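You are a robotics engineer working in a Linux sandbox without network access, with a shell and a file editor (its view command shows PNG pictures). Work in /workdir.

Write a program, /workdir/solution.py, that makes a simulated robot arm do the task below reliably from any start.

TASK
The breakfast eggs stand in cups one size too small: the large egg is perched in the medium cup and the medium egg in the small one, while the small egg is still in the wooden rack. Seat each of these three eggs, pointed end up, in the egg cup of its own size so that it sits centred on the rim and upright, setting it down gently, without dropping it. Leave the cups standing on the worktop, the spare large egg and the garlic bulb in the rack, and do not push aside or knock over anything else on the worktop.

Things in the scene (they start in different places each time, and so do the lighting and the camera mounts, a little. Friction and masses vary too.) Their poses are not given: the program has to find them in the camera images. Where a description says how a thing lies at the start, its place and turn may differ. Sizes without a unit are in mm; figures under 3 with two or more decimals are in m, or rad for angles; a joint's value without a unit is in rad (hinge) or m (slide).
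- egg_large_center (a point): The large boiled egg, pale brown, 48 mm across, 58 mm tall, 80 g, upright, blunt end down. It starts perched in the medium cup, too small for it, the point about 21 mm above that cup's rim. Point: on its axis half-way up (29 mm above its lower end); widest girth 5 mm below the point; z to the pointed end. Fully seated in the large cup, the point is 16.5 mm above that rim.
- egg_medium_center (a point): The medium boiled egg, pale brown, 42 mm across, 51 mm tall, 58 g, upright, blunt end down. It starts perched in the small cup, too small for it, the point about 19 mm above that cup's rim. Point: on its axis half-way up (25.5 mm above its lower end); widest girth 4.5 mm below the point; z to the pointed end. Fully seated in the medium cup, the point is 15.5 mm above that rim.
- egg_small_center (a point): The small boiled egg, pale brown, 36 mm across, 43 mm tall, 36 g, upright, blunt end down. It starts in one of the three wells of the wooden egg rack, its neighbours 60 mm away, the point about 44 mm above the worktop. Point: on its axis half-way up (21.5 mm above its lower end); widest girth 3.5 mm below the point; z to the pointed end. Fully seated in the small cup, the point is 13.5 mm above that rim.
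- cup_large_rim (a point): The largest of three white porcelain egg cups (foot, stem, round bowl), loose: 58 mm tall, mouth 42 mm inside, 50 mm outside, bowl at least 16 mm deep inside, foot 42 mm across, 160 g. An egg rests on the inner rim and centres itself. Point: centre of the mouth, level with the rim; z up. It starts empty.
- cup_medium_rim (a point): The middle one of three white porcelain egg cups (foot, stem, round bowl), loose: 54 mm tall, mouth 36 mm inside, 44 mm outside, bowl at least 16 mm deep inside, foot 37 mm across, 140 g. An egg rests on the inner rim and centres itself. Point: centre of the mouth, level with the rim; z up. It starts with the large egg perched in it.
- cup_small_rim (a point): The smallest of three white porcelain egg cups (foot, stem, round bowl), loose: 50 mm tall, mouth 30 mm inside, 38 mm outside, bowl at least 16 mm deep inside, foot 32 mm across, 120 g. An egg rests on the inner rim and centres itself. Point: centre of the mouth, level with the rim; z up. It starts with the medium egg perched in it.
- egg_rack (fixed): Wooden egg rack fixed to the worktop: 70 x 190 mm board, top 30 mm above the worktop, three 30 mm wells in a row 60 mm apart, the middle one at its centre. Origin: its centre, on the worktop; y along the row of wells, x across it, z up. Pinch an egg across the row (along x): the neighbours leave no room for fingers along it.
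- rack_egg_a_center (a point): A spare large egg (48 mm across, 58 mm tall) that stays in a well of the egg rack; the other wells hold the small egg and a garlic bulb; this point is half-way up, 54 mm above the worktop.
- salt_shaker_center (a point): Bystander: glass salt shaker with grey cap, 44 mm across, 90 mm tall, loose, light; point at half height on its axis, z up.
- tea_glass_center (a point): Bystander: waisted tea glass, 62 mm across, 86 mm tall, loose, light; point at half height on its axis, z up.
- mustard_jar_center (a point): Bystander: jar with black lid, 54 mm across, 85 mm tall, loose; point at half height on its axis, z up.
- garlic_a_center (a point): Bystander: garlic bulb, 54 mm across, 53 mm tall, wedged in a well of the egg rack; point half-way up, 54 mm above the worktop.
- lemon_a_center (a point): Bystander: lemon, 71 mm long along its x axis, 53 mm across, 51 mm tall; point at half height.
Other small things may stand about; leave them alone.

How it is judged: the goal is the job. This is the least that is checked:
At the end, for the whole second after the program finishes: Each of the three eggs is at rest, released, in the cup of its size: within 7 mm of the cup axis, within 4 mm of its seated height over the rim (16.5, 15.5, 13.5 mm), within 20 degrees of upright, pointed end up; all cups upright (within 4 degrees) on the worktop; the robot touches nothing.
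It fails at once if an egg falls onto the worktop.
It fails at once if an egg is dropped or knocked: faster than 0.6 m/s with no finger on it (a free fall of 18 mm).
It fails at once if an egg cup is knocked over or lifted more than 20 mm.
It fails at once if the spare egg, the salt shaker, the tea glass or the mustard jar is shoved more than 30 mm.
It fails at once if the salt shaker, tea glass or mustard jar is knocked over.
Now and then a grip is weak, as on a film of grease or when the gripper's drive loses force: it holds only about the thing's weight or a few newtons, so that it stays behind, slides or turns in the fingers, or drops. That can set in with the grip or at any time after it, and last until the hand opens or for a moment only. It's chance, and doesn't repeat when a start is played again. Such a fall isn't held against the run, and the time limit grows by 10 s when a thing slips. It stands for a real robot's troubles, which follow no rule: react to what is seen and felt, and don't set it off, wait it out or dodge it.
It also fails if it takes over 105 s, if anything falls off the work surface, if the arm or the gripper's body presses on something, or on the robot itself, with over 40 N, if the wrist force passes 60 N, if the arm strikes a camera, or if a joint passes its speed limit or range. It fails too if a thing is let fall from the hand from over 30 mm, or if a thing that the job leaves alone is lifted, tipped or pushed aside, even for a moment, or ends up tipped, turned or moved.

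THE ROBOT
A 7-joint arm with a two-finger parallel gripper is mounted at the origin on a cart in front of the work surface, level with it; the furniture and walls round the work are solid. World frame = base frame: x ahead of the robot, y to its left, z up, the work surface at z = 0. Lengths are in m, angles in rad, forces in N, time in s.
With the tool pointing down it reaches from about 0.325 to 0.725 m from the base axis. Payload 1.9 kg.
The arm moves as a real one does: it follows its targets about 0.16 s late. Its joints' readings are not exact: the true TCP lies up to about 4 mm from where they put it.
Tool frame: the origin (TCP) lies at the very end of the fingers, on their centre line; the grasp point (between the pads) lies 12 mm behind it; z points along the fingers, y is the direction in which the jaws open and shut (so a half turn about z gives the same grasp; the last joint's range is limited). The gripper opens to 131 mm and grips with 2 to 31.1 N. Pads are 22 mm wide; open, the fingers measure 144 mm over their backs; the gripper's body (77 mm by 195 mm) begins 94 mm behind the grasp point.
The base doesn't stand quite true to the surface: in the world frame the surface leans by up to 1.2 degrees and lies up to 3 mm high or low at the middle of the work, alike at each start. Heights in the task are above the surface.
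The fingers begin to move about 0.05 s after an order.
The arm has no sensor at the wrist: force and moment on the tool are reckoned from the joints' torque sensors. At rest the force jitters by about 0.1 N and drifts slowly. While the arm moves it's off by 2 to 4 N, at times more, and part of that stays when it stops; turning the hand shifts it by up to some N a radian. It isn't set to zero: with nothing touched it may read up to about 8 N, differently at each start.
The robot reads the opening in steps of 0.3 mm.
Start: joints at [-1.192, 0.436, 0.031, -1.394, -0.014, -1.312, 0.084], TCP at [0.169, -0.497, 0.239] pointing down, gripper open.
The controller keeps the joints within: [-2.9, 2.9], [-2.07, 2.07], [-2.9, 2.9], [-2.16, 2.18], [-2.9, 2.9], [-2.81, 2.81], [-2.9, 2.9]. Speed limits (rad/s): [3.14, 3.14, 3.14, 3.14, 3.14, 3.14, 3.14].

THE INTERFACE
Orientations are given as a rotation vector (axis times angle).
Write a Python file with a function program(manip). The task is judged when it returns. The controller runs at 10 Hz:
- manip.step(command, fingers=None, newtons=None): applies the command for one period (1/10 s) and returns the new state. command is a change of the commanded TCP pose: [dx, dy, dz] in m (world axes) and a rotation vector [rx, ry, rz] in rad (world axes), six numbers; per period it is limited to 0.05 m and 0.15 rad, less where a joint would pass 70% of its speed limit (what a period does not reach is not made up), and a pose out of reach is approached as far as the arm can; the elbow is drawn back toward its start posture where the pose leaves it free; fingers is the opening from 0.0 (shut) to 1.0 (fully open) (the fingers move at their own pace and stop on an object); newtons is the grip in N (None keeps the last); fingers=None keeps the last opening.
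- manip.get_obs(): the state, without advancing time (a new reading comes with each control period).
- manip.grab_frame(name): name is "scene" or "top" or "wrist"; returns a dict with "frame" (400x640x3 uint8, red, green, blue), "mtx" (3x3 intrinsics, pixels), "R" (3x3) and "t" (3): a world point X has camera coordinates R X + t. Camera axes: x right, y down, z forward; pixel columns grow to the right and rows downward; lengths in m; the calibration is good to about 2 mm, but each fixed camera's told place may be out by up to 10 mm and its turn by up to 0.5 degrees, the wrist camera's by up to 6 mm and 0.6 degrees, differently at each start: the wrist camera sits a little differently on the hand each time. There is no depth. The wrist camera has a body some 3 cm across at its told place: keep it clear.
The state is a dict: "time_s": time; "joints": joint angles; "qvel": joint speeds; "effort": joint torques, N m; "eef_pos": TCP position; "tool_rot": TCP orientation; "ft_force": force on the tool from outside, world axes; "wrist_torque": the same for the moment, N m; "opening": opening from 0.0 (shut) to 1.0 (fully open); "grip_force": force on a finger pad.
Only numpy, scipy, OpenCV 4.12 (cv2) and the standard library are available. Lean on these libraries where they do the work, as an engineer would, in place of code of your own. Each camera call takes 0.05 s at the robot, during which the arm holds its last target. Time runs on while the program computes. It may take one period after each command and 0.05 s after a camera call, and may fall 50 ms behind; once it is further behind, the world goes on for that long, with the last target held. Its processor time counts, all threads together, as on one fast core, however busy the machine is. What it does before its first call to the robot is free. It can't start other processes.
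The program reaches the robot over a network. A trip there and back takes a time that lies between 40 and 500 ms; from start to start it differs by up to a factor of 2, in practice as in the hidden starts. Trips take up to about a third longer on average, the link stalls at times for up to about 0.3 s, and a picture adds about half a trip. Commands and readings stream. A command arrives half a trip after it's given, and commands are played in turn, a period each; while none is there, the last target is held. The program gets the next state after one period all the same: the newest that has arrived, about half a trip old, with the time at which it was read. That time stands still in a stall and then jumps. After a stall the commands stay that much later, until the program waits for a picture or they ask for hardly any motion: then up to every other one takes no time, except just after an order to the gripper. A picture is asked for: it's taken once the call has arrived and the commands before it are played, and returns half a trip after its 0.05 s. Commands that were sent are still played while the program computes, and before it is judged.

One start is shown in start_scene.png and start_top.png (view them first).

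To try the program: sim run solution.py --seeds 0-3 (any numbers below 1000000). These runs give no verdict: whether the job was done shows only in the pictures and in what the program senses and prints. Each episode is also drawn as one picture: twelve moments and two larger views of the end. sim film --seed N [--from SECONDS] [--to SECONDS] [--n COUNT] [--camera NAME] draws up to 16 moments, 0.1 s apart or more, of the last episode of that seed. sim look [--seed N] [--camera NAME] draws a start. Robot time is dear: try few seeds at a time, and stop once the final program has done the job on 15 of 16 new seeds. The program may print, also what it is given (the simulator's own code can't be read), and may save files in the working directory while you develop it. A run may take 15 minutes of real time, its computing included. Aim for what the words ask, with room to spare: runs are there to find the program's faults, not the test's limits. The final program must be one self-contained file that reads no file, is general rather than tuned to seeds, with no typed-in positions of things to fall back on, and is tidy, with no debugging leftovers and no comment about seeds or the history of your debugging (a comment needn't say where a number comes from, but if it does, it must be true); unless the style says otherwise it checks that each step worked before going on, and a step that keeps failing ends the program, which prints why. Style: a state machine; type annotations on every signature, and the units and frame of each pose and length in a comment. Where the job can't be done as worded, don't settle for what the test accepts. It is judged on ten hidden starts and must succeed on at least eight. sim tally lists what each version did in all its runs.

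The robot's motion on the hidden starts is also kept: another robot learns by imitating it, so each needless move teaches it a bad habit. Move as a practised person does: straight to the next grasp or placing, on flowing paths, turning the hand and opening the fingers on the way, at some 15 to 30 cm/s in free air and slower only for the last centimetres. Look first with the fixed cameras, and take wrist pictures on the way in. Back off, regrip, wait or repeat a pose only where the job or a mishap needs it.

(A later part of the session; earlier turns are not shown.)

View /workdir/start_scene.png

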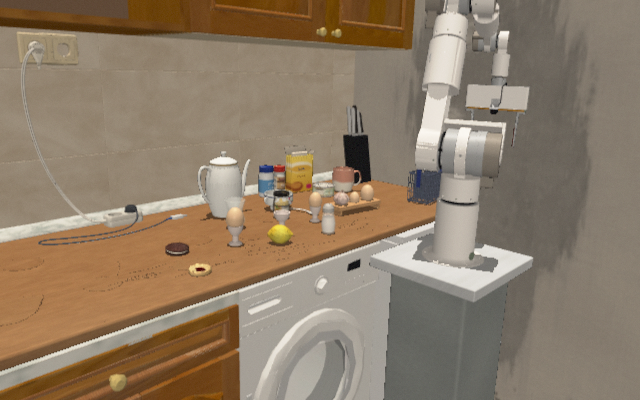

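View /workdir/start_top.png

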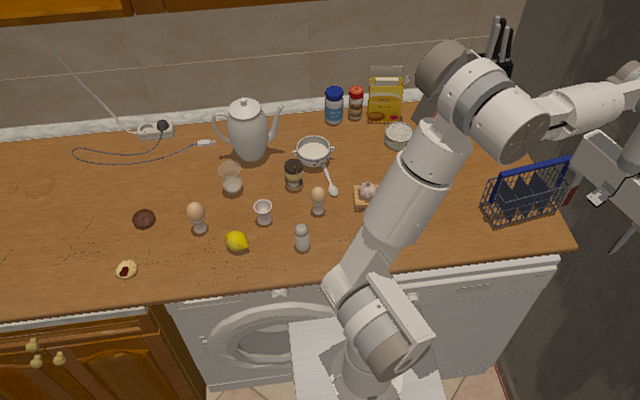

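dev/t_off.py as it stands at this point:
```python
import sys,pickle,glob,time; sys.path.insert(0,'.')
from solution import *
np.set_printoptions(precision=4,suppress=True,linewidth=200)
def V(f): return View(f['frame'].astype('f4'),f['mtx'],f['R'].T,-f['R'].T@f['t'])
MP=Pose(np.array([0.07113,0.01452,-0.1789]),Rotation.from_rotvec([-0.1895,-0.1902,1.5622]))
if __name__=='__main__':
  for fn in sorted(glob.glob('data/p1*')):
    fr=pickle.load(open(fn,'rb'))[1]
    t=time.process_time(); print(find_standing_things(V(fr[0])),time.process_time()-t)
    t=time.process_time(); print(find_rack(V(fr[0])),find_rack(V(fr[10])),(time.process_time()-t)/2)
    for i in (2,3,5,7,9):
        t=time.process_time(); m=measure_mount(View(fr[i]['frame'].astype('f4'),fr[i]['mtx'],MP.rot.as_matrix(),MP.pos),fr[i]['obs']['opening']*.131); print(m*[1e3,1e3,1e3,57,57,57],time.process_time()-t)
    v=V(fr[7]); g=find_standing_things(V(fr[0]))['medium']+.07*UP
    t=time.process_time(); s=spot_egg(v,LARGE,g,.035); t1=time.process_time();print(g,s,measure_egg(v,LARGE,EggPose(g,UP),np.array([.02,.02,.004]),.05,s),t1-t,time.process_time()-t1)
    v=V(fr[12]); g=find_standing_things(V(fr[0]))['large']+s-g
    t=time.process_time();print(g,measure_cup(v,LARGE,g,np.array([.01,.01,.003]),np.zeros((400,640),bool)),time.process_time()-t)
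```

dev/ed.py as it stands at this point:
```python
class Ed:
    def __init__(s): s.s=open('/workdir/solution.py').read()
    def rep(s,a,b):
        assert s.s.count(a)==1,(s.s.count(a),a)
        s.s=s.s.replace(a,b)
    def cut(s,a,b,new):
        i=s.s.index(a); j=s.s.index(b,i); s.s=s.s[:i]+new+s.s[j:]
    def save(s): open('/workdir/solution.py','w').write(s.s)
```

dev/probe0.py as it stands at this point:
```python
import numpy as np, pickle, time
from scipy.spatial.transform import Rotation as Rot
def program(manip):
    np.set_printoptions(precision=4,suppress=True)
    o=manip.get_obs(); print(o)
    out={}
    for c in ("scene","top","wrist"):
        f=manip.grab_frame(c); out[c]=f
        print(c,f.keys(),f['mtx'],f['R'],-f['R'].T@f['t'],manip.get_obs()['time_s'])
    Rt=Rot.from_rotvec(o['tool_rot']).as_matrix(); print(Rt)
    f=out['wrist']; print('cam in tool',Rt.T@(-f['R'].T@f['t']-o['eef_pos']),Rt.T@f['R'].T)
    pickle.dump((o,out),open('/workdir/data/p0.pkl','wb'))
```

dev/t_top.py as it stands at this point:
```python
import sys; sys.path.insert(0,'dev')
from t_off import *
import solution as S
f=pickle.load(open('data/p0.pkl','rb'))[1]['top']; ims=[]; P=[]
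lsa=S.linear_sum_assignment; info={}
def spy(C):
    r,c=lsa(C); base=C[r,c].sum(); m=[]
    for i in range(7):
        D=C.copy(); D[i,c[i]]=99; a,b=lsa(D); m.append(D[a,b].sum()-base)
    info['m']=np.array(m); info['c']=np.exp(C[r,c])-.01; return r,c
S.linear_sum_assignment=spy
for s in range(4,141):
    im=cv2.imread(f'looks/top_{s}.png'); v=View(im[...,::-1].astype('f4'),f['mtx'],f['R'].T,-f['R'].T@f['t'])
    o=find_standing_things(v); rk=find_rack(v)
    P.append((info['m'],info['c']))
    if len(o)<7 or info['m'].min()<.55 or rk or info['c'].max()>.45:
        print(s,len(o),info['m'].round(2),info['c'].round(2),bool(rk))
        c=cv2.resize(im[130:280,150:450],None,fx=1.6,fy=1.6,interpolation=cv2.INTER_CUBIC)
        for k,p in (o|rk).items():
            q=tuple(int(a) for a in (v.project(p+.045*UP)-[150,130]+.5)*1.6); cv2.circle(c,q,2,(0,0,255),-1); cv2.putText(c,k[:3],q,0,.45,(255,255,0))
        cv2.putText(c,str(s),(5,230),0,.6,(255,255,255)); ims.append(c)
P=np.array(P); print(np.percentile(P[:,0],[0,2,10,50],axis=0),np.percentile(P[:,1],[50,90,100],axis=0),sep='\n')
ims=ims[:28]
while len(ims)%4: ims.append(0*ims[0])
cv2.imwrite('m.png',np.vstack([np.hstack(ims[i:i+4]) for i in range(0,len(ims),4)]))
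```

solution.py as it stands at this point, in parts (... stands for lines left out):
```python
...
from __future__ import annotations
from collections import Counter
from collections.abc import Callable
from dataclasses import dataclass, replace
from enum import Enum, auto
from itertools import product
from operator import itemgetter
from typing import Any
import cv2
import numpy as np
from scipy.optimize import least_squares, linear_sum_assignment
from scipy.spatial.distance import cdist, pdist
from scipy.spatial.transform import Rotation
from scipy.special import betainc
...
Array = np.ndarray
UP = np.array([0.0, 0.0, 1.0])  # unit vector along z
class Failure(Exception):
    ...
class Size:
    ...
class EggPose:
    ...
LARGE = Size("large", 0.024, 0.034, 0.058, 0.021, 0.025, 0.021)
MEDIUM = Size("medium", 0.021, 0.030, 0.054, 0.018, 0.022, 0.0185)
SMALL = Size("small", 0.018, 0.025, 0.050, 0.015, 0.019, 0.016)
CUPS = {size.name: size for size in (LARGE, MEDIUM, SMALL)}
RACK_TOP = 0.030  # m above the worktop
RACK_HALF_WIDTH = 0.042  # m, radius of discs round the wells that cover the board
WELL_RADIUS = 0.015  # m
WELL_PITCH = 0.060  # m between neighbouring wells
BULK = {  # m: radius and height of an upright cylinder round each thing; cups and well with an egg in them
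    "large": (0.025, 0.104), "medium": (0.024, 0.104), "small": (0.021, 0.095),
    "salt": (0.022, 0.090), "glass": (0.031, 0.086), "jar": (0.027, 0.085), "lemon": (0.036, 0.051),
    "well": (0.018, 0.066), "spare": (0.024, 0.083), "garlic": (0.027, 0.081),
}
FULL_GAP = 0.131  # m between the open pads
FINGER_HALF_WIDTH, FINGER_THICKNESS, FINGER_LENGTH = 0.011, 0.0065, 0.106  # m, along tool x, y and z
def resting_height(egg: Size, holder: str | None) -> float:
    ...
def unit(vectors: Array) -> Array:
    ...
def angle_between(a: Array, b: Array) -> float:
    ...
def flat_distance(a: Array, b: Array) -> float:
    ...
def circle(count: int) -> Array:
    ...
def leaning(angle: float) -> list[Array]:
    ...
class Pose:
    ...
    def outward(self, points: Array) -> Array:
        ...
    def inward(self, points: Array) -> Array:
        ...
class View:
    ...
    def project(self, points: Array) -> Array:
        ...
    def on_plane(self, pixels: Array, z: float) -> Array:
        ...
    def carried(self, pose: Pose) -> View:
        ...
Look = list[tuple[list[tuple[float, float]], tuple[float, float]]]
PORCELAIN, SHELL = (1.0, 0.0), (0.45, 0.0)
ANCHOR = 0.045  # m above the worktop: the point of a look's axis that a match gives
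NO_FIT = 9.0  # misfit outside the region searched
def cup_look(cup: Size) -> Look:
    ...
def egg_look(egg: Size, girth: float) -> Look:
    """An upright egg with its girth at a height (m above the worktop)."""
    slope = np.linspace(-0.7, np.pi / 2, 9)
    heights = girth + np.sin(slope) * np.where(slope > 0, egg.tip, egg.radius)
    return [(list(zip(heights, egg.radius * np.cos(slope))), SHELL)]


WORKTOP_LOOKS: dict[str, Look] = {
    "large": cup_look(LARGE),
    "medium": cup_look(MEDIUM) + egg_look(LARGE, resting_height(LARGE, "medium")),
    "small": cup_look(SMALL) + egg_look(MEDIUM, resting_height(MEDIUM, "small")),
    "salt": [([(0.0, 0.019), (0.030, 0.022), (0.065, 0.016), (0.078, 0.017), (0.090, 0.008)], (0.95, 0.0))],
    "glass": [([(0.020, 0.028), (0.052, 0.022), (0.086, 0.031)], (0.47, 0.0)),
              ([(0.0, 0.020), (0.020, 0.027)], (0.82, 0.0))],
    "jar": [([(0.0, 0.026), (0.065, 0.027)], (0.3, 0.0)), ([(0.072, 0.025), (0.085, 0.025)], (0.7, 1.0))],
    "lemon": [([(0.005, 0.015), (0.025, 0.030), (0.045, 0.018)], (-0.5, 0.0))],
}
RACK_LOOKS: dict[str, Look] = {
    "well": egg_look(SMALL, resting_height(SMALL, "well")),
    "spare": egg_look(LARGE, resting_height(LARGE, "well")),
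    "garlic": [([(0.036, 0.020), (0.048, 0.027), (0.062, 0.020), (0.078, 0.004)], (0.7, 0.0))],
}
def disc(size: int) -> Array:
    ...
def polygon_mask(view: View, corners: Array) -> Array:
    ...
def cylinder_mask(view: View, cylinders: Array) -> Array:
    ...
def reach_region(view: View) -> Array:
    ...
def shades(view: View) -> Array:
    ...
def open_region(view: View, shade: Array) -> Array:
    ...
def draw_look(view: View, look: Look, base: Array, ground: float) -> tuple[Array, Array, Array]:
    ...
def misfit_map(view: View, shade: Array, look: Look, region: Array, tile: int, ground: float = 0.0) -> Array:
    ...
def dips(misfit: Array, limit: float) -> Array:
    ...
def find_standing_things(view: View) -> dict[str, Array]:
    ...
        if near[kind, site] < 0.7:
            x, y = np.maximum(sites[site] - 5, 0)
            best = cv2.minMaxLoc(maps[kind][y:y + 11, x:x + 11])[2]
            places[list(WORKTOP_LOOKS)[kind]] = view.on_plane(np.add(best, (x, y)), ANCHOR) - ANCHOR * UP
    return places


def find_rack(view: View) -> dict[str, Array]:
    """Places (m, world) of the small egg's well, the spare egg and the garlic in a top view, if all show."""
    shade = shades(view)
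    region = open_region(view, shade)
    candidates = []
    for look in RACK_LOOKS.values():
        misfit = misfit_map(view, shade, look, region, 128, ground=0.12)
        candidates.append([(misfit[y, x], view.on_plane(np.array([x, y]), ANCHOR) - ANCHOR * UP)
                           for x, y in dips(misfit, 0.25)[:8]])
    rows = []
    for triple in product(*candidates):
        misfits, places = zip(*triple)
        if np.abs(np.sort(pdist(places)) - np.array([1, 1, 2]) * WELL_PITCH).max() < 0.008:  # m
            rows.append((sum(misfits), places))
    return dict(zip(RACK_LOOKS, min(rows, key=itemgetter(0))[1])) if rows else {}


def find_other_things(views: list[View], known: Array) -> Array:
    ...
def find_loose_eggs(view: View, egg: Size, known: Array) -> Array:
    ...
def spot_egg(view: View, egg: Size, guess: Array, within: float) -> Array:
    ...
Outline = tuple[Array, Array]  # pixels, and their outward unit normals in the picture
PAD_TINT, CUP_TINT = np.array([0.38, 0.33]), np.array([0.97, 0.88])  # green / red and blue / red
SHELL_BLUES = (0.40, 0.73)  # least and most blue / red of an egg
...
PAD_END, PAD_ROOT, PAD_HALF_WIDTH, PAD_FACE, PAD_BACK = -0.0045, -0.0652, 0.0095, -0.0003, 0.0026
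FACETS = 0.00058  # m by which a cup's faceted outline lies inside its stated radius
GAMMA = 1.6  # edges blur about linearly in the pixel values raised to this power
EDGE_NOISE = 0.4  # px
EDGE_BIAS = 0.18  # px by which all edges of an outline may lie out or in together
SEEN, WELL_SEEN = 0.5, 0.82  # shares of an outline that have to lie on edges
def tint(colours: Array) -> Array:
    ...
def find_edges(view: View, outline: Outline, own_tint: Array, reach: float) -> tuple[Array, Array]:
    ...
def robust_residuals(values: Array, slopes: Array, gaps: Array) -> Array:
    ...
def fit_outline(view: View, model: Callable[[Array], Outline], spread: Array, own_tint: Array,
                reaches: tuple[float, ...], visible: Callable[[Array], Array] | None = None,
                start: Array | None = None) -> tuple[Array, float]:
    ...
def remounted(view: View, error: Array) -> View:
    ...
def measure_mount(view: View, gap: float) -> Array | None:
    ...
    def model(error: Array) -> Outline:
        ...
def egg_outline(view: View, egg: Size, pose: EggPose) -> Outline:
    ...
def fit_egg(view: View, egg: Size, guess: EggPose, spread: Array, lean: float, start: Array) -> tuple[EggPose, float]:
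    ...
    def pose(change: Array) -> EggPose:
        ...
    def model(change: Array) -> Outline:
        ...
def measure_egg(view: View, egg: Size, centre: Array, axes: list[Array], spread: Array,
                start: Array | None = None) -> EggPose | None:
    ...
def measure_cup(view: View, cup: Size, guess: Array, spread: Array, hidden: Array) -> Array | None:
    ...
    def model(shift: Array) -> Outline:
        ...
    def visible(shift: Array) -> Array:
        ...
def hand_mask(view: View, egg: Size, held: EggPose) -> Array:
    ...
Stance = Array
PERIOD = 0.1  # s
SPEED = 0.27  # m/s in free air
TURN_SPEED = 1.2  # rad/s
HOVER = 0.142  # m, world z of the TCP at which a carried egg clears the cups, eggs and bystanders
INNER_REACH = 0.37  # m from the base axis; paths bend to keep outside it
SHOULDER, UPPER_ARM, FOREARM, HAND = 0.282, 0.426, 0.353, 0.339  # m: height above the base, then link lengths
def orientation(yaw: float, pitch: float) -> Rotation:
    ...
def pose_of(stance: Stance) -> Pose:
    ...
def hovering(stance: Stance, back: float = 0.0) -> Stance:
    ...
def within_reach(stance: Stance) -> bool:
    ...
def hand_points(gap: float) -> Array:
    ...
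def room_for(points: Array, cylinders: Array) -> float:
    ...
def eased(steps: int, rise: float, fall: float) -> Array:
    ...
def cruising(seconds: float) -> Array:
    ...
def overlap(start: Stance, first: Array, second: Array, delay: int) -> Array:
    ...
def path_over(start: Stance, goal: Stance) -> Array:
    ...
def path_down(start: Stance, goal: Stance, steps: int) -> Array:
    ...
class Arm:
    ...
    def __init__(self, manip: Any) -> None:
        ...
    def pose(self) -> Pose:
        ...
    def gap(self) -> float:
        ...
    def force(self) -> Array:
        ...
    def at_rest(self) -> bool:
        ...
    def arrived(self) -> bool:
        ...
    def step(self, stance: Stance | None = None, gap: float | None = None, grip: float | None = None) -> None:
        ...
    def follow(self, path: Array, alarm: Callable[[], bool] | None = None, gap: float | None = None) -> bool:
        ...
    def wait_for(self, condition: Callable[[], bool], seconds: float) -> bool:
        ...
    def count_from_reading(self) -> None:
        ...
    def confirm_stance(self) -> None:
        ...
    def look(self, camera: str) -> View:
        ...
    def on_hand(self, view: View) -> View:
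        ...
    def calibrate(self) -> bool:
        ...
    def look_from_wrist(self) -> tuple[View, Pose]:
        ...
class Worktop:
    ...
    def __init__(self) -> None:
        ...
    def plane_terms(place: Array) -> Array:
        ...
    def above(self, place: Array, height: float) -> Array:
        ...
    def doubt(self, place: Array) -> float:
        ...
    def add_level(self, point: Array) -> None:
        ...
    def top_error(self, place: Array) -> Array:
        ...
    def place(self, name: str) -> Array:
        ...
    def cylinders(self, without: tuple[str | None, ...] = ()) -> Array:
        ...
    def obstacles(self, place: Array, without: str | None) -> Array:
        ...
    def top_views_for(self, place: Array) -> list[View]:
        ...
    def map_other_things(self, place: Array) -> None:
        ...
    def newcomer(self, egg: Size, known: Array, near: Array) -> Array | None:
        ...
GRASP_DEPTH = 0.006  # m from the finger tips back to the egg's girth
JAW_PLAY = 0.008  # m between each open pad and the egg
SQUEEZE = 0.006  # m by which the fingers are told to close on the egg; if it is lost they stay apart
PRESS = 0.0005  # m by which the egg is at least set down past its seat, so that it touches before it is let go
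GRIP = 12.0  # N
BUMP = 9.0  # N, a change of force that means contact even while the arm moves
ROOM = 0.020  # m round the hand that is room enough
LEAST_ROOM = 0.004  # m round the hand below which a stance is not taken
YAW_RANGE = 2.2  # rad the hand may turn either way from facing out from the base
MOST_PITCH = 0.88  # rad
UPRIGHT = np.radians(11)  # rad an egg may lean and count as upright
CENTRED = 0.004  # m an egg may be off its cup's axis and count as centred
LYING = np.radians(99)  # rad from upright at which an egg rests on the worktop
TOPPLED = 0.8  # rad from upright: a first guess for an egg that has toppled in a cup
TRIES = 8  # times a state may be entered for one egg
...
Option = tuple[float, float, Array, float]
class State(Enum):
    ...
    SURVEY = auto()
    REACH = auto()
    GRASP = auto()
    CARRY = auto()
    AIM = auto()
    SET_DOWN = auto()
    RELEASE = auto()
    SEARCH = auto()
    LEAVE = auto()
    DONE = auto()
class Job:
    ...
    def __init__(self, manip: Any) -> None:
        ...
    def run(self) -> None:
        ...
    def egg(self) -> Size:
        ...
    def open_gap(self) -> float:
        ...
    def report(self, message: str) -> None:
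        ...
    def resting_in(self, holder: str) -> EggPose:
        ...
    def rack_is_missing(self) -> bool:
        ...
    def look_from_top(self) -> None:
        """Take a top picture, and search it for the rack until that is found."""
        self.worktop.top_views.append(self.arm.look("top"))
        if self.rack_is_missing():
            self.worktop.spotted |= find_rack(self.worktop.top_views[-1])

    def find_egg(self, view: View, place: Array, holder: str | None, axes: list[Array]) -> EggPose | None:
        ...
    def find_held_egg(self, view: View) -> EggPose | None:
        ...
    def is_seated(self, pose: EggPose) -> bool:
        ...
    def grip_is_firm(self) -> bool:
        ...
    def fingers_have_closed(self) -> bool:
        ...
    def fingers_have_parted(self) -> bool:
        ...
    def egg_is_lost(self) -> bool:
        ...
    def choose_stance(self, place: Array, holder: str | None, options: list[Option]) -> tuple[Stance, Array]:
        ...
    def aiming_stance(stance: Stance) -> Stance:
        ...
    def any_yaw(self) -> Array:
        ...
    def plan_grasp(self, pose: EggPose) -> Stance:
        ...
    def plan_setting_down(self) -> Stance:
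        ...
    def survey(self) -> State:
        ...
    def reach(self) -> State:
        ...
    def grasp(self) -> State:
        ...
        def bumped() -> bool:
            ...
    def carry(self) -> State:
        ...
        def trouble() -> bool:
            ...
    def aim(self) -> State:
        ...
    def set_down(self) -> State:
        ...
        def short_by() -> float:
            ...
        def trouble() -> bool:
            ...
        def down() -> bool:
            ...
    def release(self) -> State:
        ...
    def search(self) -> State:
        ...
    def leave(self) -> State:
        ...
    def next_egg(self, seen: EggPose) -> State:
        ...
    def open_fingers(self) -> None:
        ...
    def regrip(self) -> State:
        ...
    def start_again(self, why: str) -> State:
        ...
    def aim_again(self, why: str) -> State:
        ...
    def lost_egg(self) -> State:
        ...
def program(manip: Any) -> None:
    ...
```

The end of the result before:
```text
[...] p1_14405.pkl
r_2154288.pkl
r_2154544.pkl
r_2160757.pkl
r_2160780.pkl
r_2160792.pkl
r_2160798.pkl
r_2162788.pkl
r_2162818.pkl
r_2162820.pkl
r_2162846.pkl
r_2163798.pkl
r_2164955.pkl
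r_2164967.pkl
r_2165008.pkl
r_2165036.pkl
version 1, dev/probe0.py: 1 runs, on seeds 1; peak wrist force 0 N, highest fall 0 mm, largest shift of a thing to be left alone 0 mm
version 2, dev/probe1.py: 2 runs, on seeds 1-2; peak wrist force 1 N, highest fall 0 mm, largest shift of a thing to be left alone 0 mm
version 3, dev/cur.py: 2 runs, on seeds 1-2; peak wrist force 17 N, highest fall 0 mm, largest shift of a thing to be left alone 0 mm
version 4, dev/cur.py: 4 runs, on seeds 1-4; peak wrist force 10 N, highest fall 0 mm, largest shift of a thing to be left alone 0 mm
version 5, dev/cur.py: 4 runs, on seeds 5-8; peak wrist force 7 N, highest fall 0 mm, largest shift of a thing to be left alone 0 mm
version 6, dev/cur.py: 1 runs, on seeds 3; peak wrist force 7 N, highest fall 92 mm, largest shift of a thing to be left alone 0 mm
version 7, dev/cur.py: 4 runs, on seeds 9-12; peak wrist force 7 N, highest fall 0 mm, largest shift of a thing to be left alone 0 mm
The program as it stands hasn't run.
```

```bash
cd /workdir && cat -n solution.py | sed -n 779,860p
```

```bash
cd /workdir && cat -n solution.py | sed -n '1100,$p'
```

View /workdir/looks/top_7.png

```text
   779	        self.evidence += weight * terms * point[2]
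   780	
   781	    def top_error(self, place: Array) -> Array:
   782	        """What to add (m, world) to a place (m) from the top camera, going by the things measured near it."""
   783	        if not self.measured:
   784	            return np.zeros(3)
   785	        errors = [(measured - self.spotted[name]) * [1, 1, 0] for name, measured in self.measured.items()]
   786	        nearness = [1 / (flat_distance(place, self.spotted[name]) ** 2 + 1e-4) for name in self.measured]
   787	        return np.average(errors, axis=0, weights=nearness)
   788	
   789	    def place(self, name: str) -> Array:
   790	        """The best known place (m, world) of a thing."""
   791	        return self.measured.get(name, self.spotted[name] + self.top_error(self.spotted[name]))
   792	
   793	    def cylinders(self, without: tuple[str | None, ...] = ()) -> Array:
   794	        """Cylinders round the named things; a row is x, y, radius and height (m, world)."""
   795	        rows = [(*self.place(name)[:2], *BULK[name]) for name in self.spotted if name not in without]
   796	        if "well" in self.spotted and "well" not in without:
   797	            rows += [(*self.place(name)[:2], RACK_HALF_WIDTH, RACK_TOP) for name in RACK_LOOKS]
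   798	        return np.array(rows)
   799	
   800	    def obstacles(self, place: Array, without: str | None) -> Array:
   801	        """Cylinders round all that could be in the hand's way at a place (m, world), but for one named thing."""
   802	        near = np.linalg.norm(self.others[:, :2] - place[:2], axis=1) < 0.06 + 2 * self.others[:, 3]
   803	        return np.vstack([self.cylinders((without,)), self.others[near]])
   804	
   805	    def top_views_for(self, place: Array) -> list[View]:
   806	        """The top pictures so far (world), shifted by that camera's error round a place (m, world)."""
   807	        return [view.carried(Pose(self.top_error(place), Rotation.identity())) for view in self.top_views]
   808	
   809	    def map_other_things(self, place: Array) -> None:
   810	        """Find the things without a name, which matter if the hand has to lean or reach low at a place (m, world)."""
   811	        self.others = find_other_things(self.top_views_for(place), self.cylinders())
   812	
   813	    def newcomer(self, egg: Size, known: Array, near: Array) -> Array | None:
   814	        """A place (m, world) where the last top picture shows something like the egg and the first did not."""
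   815	        views = self.top_views_for(near)
   816	        before, now = (find_loose_eggs(view, egg, known) for view in (views[0], views[-1]))
   817	        return next((place for place in now if all(flat_distance(place, old) > 0.02 for old in before)), None)
   818	
   819	
   820	# ---------------------------------------------------------------- the job
   821	
   822	GRASP_DEPTH = 0.006  # m from the finger tips back to the egg's girth
   823	JAW_PLAY = 0.008  # m between each open pad and the egg
   824	SQUEEZE = 0.006  # m by which the fingers are told to close on the egg; if it is lost they stay apart
   825	PRESS = 0.0005  # m by which the egg is at least set down past its seat, so that it touches before it is let go
   826	GRIP = 12.0  # N
   827	BUMP = 9.0  # N, a change of force that means contact even while the arm moves
   828	ROOM = 0.020  # m round the hand that is room enough
   829	LEAST_ROOM = 0.004  # m round the hand below which a stance is not taken
   830	YAW_RANGE = 2.2  # rad the hand may turn either way from facing out from the base
   831	MOST_PITCH = 0.88  # rad
   832	UPRIGHT = np.radians(11)  # rad an egg may lean and count as upright
   833	CENTRED = 0.004  # m an egg may be off its cup's axis and count as centred
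   834	LYING = np.radians(99)  # rad from upright at which an egg rests on the worktop
   835	TOPPLED = 0.8  # rad from upright: a first guess for an egg that has toppled in a cup
   836	TRIES = 8  # times a state may be entered for one egg
   837	
   838	# One way to hold the hand: yaw and pitch (rad), the egg's girth in the tool frame (m), and a cost of its own.
   839	Option = tuple[float, float, Array, float]
   840	
   841	
   842	class State(Enum):
   843	    """The steps of the job; SEARCH is only entered when something is not to be seen."""
   844	
   845	    SURVEY = auto()
   846	    REACH = auto()
   847	    GRASP = auto()
   848	    CARRY = auto()
   849	    AIM = auto()
   850	    SET_DOWN = auto()
   851	    RELEASE = auto()
   852	    SEARCH = auto()
   853	    LEAVE = auto()
   854	    DONE = auto()
   855	
   856	
   857	class Job:
   858	    """The state machine: each state's method does its step, checks it and names the next state."""
   859	
   860	    def __init__(self, manip: Any) -> None:
```

```text
  1100	            self.report(f"the {egg.name} egg lies otherwise in the fingers than expected")
  1101	            self.seat_stance = self.plan_setting_down()
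  1102	            if np.linalg.norm(self.seat_stance[3:] - arm.stance[3:]) > 0.1:
  1103	                return State.CARRY
  1104	        elif self.entries[State.AIM] == 1 and self.strayed is None and abs(held.centre[2] + GRASP_DEPTH) < 0.0035:
  1105	            source = pose_of(self.grasp_stance).outward(held.centre)
  1106	            worktop.add_level(source - resting_height(egg, self.holders[egg]) * UP)
  1107	        guess = worktop.above(worktop.place(egg.name), 0.0)
  1108	        sideways = 0.002 if egg.name in worktop.measured and self.strayed is None else 0.01  # m
  1109	        spread = np.array([sideways, sideways, worktop.doubt(guess)])
  1110	        cup = measure_cup(view.carried(tool), egg, guess, spread, hand_mask(view, egg, held))
  1111	        if cup is None:
  1112	            return self.aim_again(f"the {egg.name} cup is not clear in the wrist picture")
  1113	        worktop.measured[egg.name] = cup
  1114	        arm.confirm_stance()
  1115	        seat = cup + (resting_height(egg, egg.name) - PRESS - min(spread[2], 0.0012)) * UP
  1116	        self.seat_stance = np.r_[seat - pose_of(self.seat_stance).rot.apply(held.centre), self.seat_stance[3:]]
  1117	        return State.SET_DOWN
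  1118	
  1119	    def set_down(self) -> State:
  1120	        """Lower the egg until it sits on the rim."""
  1121	        arm = self.arm
  1122	        free = arm.force()
  1123	
  1124	        def short_by() -> float:
  1125	            """How far (m) the TCP is read above its goal."""
  1126	            return arm.pose().pos[2] - self.seat_stance[2]
  1127	
  1128	        def trouble() -> bool:
  1129	            return self.egg_is_lost() or arm.force()[2] - free[2] > BUMP
  1130	
  1131	        def down() -> bool:
  1132	            pressing = arm.force()[2] - free[2] > BUMP / 2
  1133	            return short_by() < (0.004 if pressing else 0.0012) or arm.at_rest() or self.egg_is_lost()
  1134	
  1135	        arm.follow(path_down(arm.stance, self.seat_stance, 11), trouble)
  1136	        if not self.egg_is_lost():
  1137	            arm.wait_for(down, 1.0)
  1138	        if self.egg_is_lost():
  1139	            return self.lost_egg()
  1140	        if short_by() > 0.008:
  1141	            self.report(f"the {self.egg.name} egg met something above its seat")
  1142	            return State.CARRY
  1143	        return State.RELEASE
  1144	
  1145	    def release(self) -> State:
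  1146	        """Open the fingers and check that the egg sits centred and upright."""
  1147	        egg, arm = self.egg, self.arm
  1148	        self.holders[egg] = egg.name
  1149	        eased_off = max(arm.stance[2], arm.pose().pos[2] - 0.0015)  # m, world z: so the hand does not spring down
  1150	        arm.step(np.r_[arm.stance[:2], eased_off, arm.stance[3:]], gap=self.open_gap)
  1151	        if self.rack_is_missing():
  1152	            self.look_from_top()
  1153	        if not arm.wait_for(self.fingers_have_parted, 1.2):
  1154	            return State.RELEASE
  1155	        view, tool = arm.look_from_wrist()
  1156	        freed = self.find_held_egg(view)
  1157	        if freed is None:
  1158	            return self.start_again(f"the {egg.name} egg is not clear in the wrist picture")
  1159	        seen = EggPose(tool.outward(freed.centre), tool.rot.apply(freed.axis))
  1160	        if self.is_seated(seen):
  1161	            self.worktop.add_level(seen.centre - resting_height(egg, egg.name) * UP)
  1162	            return self.next_egg(seen)
  1163	        self.report(f"the {egg.name} egg does not sit upright in its cup yet")
  1164	        self.strayed = seen
  1165	        return State.REACH
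  1166	
  1167	    def search(self) -> State:
  1168	        """Look for a lost egg, or for the rack: where a lead points, or else from each side in turn."""
  1169	        egg, arm, worktop = self.egg, self.arm, self.worktop
  1170	        spot = circle(12)[self.entries[State.SEARCH] % 3 - 1] / 2 if self.lead is None else self.lead  # m, world
  1171	        spot = unit(spot[:2]) * np.clip(np.linalg.norm(spot[:2]), INNER_REACH, 0.62)
  1172	        arm.follow(path_over(arm.stance, np.r_[spot, HOVER, np.arctan2(spot[1], spot[0]), 0.0]), gap=FULL_GAP)
  1173	        wanted_rack = self.holders[egg] == "well" and self.rack_is_missing()
  1174	        self.look_from_top()
  1175	        self.lead = None
  1176	        if wanted_rack:
  1177	            return State.SEARCH if self.rack_is_missing() else State.REACH
  1178	        view, tool = arm.look_from_wrist()
  1179	        view = view.carried(tool)
  1180	        taken = [holder for other, holder in self.holders.items() if other is not egg]
  1181	        free = tuple(name for name in (*CUPS, "well") if name in worktop.spotted and name not in taken)
  1182	        known = worktop.cylinders(free)
  1183	        guesses = [(worktop.place(name), name, [UP, *leaning(TOPPLED)]) for name in free
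  1184	                   if name == "well" or CUPS[name].mouth < egg.radius - 0.001]
  1185	        guesses += [(place, None, leaning(LYING)) for place in find_loose_eggs(view, egg, known)]
  1186	        for place, holder, axes in guesses:
  1187	            seen = self.find_egg(view, place, holder, axes)
  1188	            if seen is not None:
  1189	                self.report(f"the {egg.name} egg is found at {np.round(seen.centre, 3)} m")
  1190	                self.holders[egg], self.strayed = holder, seen
  1191	                worktop.map_other_things(seen.centre)
  1192	                return State.REACH
  1193	        self.report(f"the {egg.name} egg is not to be seen from here")
  1194	        lead = worktop.newcomer(egg, known, spot)
  1195	        self.lead = lead if lead is not None and flat_distance(lead, spot) > 0.03 else None
  1196	        return State.SEARCH
  1197	
  1198	    def leave(self) -> State:
  1199	        """Lift the hand clear of the last egg."""
  1200	        rise = (hovering(self.arm.stance) - self.arm.stance)
  1201	        if rise[2] > 0.01:
  1202	            self.arm.follow(self.arm.stance + eased(7, 3, 3) * rise)
  1203	        self.report("all three eggs are seated")
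  1204	        return State.DONE
  1205	
  1206	    # ------------------------------------------------------------ ways on from a state
  1207	
  1208	    def next_egg(self, seen: EggPose) -> State:
  1209	        """The present egg is seated at a pose (world)."""
  1210	        off_axis = flat_distance(seen.centre, self.worktop.place(self.egg.name))
  1211	        self.report(f"the {self.egg.name} egg sits in its cup, {1000 * off_axis:.1f} mm off its axis, "
  1212	                    f"leaning {np.degrees(angle_between(seen.axis, UP)):.0f} degrees")
  1213	        self.todo.pop(0)
  1214	        self.entries.clear()
  1215	        if not self.todo:
  1216	            return State.LEAVE
  1217	        self.strayed = self.resting_in(self.egg.name) if self.holders[self.egg] == self.egg.name else None
  1218	        return State.REACH
  1219	
  1220	    def open_fingers(self) -> None:
  1221	        """Let go of the egg, and wait until the fingers are read to part."""
  1222	        self.arm.step(gap=self.open_gap)
  1223	        self.arm.wait_for(self.fingers_have_parted, 1.2)
  1224	
  1225	    def regrip(self) -> State:
  1226	        """The grip is weak while the egg has hardly left its place: put it back and take it anew."""
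  1227	        self.report(f"the grip on the {self.egg.name} egg is weak; gripping again")
  1228	        if self.arm.stance[2] > self.grasp_stance[2]:
  1229	            self.arm.follow(self.arm.stance + eased(4, 1, 3) * (self.grasp_stance - self.arm.stance))
  1230	        self.open_fingers()
  1231	        return State.GRASP
  1232	
  1233	    def start_again(self, why: str) -> State:
  1234	        """The egg may have been moved in its holder: look at it again from above."""
  1235	        self.report(why)
  1236	        self.open_fingers()
  1237	        if self.holders[self.egg] is not None:
  1238	            self.strayed = self.resting_in(self.holders[self.egg])
  1239	        return State.REACH
  1240	
  1241	    def aim_again(self, why: str) -> State:
  1242	        """Draw back a little, which brings the cup out from behind the egg in the picture."""
  1243	        self.report(why)
  1244	        if self.entries[State.AIM] <= 2:
  1245	            self.arm.follow(path_over(self.arm.stance, hovering(self.arm.stance, 0.02)))
  1246	        return State.AIM
  1247	
  1248	    def lost_egg(self) -> State:
  1249	        """The egg has left the fingers: look first in the cup or the well that was under it."""
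  1250	        egg, place = self.egg, self.arm.pose().pos
  1251	        self.report(f"the {egg.name} egg has slipped from the fingers")
  1252	        self.arm.step(gap=self.open_gap)
  1253	        # Seated eggs that it may have struck are looked at again afterwards.
  1254	        self.todo += [other for other in self.holders
  1255	                      if other not in self.todo and flat_distance(self.worktop.place(other.name), place) < 0.1]
  1256	        for holder in (egg.name, self.holders[egg]):
  1257	            if holder is not None and flat_distance(self.worktop.place(holder), place) < 0.025:
  1258	                self.holders[egg], self.strayed = holder, self.resting_in(holder)
  1259	                return State.REACH
  1260	        self.lead = place
  1261	        return State.SEARCH
  1262	
  1263	
  1264	def program(manip: Any) -> None:
  1265	    """Do the job, or print why it could not be done."""
  1266	    try:
  1267	        Job(manip).run()
  1268	    except Failure as failure:
  1269	        print(f"Stopped: {failure}")
```

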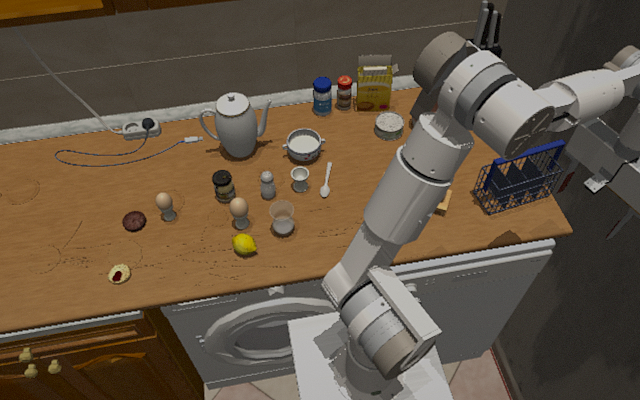

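```bash
cd /workdir && cat > dev/t_jar.py <<'E'
import sys; sys.path.insert(0,'dev')
from t_off import *
import solution as S
f=pickle.load(open('data/p0.pkl','rb'))[1]['top']; rows=[]
for s in (7,12,24,27,28,32):
    im=cv2.imread(f'looks/top_{s}.png'); v=View(im[...,::-1].astype('f4'),f['mtx'],f['R'].T,-f['R'].T@f['t'])
    sh=shades(v); reg=open_region(v,sh); m=misfit_map(v,sh,WORKTOP_LOOKS['jar'],reg,64)
    d=dips(m,.7)[:4]; print(s,[(tuple(int(a) for a in p),round(float(m[p[1],p[0]]),2)) for p in d])
    x,y=[p for p in d if 150<p[0]<400][0]
    t,mask,a=draw_look(v,WORKTOP_LOOKS['jar'],v.on_plane(np.array([x,y]),ANCHOR)-ANCHOR*UP,0)
    cut=lambda A:A[y-a[1]:y-a[1]+t.shape[0],x-a[0]:x-a[0]+t.shape[1]]
    g=lambda A:np.dstack([np.clip(A*170+85,0,255)]*3).astype('u1')
    r=[cut(im),g(cut(sh)[...,0]),g(t[...,0]),g(cut(sh)[...,1]),g(t[...,1])]
    rows.append(np.hstack([cv2.resize(q,(160,200),interpolation=cv2.INTER_NEAREST) for q in r]))
cv2.imwrite('m.png',np.hstack([np.vstack(rows[:3]),np.vstack(rows[3:])]))
E
python3 dev/t_jar.py
```

View /workdir/m.png

```text
7 [((322, 115), 0.31), ((224, 186), 0.36), ((227, 200), 0.45), ((172, 219), 0.47)]
12 [((336, 120), 0.29), ((299, 221), 0.33), ((255, 155), 0.51), ((483, 218), 0.56)]
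24 [((341, 114), 0.31), ((296, 166), 0.36), ((297, 181), 0.41), ((228, 198), 0.46)]
27 [((331, 116), 0.32), ((281, 166), 0.32), ((487, 223), 0.46), ((282, 176), 0.51)]
28 [((326, 122), 0.34), ((273, 170), 0.35), ((496, 219), 0.48), ((275, 181), 0.51)]
32 [((297, 210), 0.3), ((331, 117), 0.31), ((298, 224), 0.48), ((499, 216), 0.48)]
```

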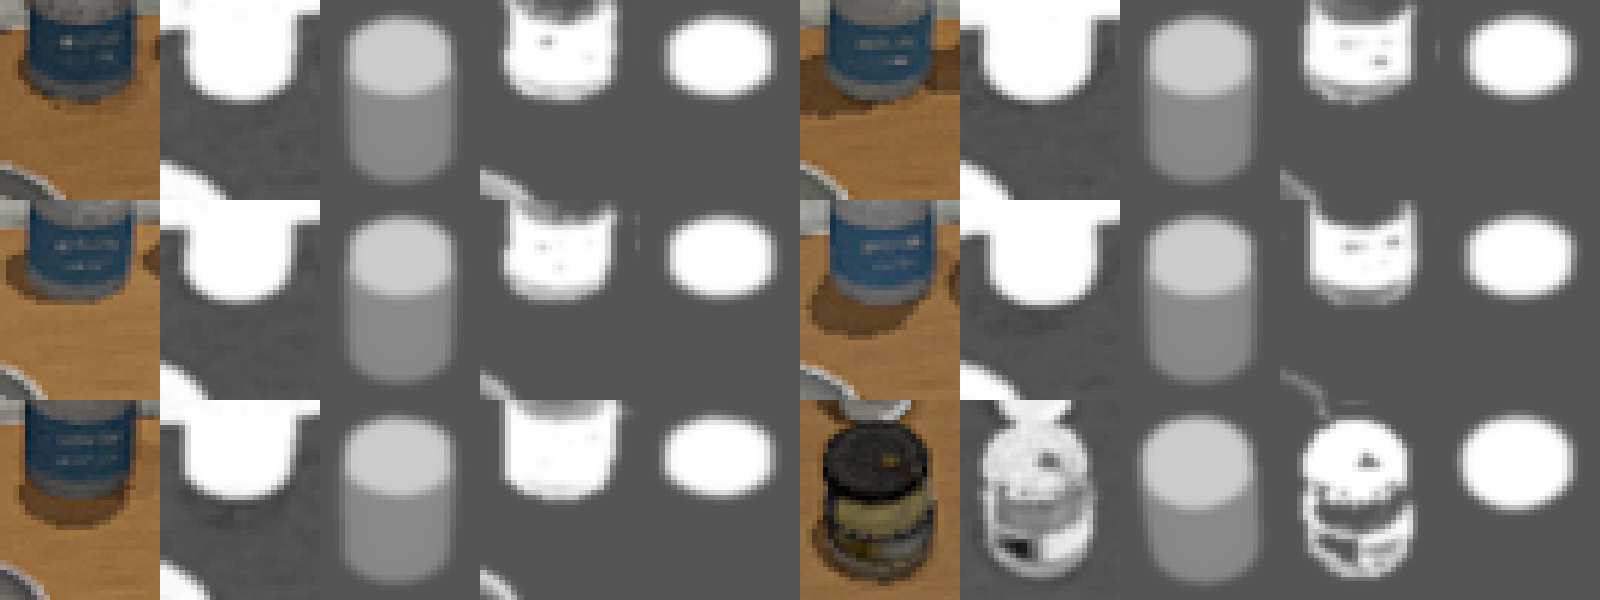

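```bash
cd /workdir && python3 - <<'E'
import sys; sys.path.insert(0,'dev')
from ed import Ed
e=Ed()
e.rep('''"jar": [([(0.0, 0.026), (0.065, 0.027)], (0.3, 0.0)), ([(0.072, 0.025), (0.085, 0.025)], (0.7, 1.0))],''',
'''"jar": [([(0.0, 0.024), (0.065, 0.026)], (0.6, 0.55)), ([(0.072, 0.024), (0.085, 0.024)], (0.85, 1.0))],''')
e.rep('''def find_rack(view: View) -> dict[str, Array]:
    """Places (m, world) of the small egg's well, the spare egg and the garlic in a top view, if all show."""
    shade = shades(view)
    region = open_region(view, shade)
''','''def find_rack(view: View, known: Array) -> dict[str, Array]:
    """Places (m, world) of the rack's three things, if a top view shows them all clear of the known cylinders."""
    shade = shades(view)
    region = open_region(view, shade) & ~cylinder_mask(view, known)
''')
e.rep("find_rack(self.worktop.top_views[-1])","find_rack(self.worktop.top_views[-1], self.worktop.cylinders())")
e.rep("rise = (hovering(self.arm.stance) - self.arm.stance)","rise = hovering(self.arm.stance) - self.arm.stance")
e.save()
E
sed -i 's/rk=find_rack(v)/W=Worktop(); W.spotted=o; rk=find_rack(v,W.cylinders())/; s/\.min()<\.55/.min()<.5/' dev/t_top.py; python3 dev/t_top.py | tail -40
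```

View /workdir/m.png

```text
56 7 [1.86 1.93 1.93 1.   2.14 0.48 0.74] [0.02 0.04 0.03 0.07 0.06 0.2  0.09] False
58 7 [0.87 1.38 1.38 0.83 2.65 0.36 0.91] [0.06 0.04 0.05 0.09 0.03 0.27 0.09] False
59 7 [1.47 2.34 2.11 0.82 2.21 0.36 0.64] [0.04 0.03 0.04 0.09 0.05 0.23 0.08] False
63 7 [1.73 2.19 2.19 0.84 1.65 0.24 0.84] [0.03 0.03 0.03 0.09 0.09 0.26 0.08] False
64 7 [1.83 1.63 1.63 0.84 2.56 0.49 0.77] [0.02 0.05 0.05 0.08 0.04 0.23 0.09] False
68 7 [1.45 1.54 0.93 1.09 1.89 0.43 0.78] [0.04 0.03 0.15 0.06 0.07 0.24 0.08] False
71 7 [1.7  1.3  1.3  0.62 1.4  0.02 0.94] [0.02 0.05 0.06 0.12 0.06 0.29 0.08] False
75 7 [1.34 1.73 1.73 0.9  1.21 0.6  0.42] [0.05 0.04 0.04 0.08 0.16 0.21 0.12] False
79 7 [1.08 1.25 1.25 0.85 1.91 0.3  1.13] [0.07 0.05 0.05 0.1  0.05 0.28 0.07] False
80 7 [1.21 0.8  0.8  2.13 2.62 0.46 0.73] [0.05 0.1  0.06 0.02 0.03 0.26 0.09] False
81 7 [1.24 1.31 1.31 1.62 2.34 0.44 0.63] [0.05 0.05 0.05 0.03 0.04 0.24 0.11] False
83 7 [1.56 1.72 1.72 0.92 2.04 0.43 1.87] [0.04 0.04 0.06 0.07 0.06 0.23 0.07] False
84 7 [2.41 2.1  2.1  1.03 1.96 0.27 1.7 ] [0.01 0.03 0.03 0.07 0.06 0.28 0.03] False
85 7 [1.81 1.34 1.34 0.98 1.27 0.4  0.96] [0.02 0.08 0.03 0.07 0.13 0.23 0.09] False
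86 7 [1.98 1.93 2.07 1.38 0.83 0.4  0.71] [0.02 0.05 0.02 0.05 0.2  0.26 0.1 ] False
90 7 [2.19 2.78 2.46 1.36 1.27 0.47 0.81] [0.01 0.02 0.02 0.04 0.13 0.24 0.09] False
93 7 [1.13 0.95 0.95 0.76 2.03 0.26 1.49] [0.06 0.07 0.08 0.09 0.05 0.27 0.05] False
96 7 [1.61 1.3  1.3  2.03 2.13 0.36 1.33] [0.04 0.04 0.08 0.03 0.05 0.27 0.05] False
98 7 [1.28 0.46 0.46 0.87 0.96 0.35 0.66] [0.05 0.12 0.15 0.09 0.15 0.25 0.12] False
100 7 [0.87 1.12 1.09 0.95 1.28 0.37 1.44] [0.08 0.09 0.08 0.08 0.09 0.26 0.1 ] False
102 7 [1.51 1.06 1.17 0.89 1.31 0.45 0.57] [0.03 0.19 0.05 0.08 0.09 0.21 0.12] False
110 7 [1.84 1.42 1.42 1.33 2.76 0.44 0.96] [0.02 0.03 0.14 0.04 0.03 0.24 0.07] False
113 7 [1.56 0.8  0.8  1.31 1.48 0.33 1.15] [0.03 0.19 0.06 0.05 0.05 0.25 0.05] False
114 7 [1.66 1.77 1.77 0.95 2.32 0.42 0.81] [0.03 0.07 0.04 0.08 0.05 0.23 0.09] False
115 7 [1.48 0.74 0.74 0.82 2.34 0.55 0.37] [0.04 0.08 0.12 0.08 0.05 0.21 0.14] False
116 7 [1.39 1.39 1.02 1.04 1.35 0.4  1.08] [0.04 0.04 0.1  0.07 0.05 0.22 0.09] False
120 7 [1.44 0.23 0.23 1.1  2.3  0.51 0.93] [0.04 0.11 0.13 0.06 0.04 0.23 0.08] False
122 7 [1.27 0.68 0.68 1.04 1.67 0.44 1.85] [0.05 0.11 0.06 0.07 0.07 0.24 0.06] False
125 7 [1.11 0.92 0.92 1.21 1.76 0.46 1.73] [0.06 0.1  0.09 0.05 0.08 0.21 0.07] False
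129 7 [2.07 1.58 1.58 2.13 1.62 0.48 1.68] [0.02 0.07 0.03 0.02 0.11 0.21 0.03] False
138 7 [2.02 1.3  1.3  1.31 0.57 0.48 1.16] [0.02 0.06 0.06 0.05 0.22 0.21 0.09] False
139 7 [2.09 1.18 1.18 0.7  2.54 0.43 0.75] [0.01 0.05 0.1  0.1  0.03 0.24 0.09] False
140 7 [2.37 0.36 0.36 1.28 2.43 0.56 0.58] [0.01 0.08 0.1  0.05 0.05 0.23 0.11] False
[[0.8404 0.2295 0.2295 0.4779 0.4026 0.0217 0.3741]
 [0.8715 0.4354 0.4354 0.5575 0.7003 0.226  0.4775]
 [1.2004 0.7546 0.7394 0.6914 1.2748 0.3584 0.5823]
 [1.6707 1.4733 1.459  1.0514 2.0539 0.603  0.8869]]
[[0.0299 0.0471 0.0483 0.0662 0.0547 0.2034 0.0857]
 [0.0543 0.1146 0.137  0.1017 0.1203 0.2537 0.1113]
 [0.0831 0.2081 0.2538 0.1246 0.2639 0.2913 0.1351]]
```

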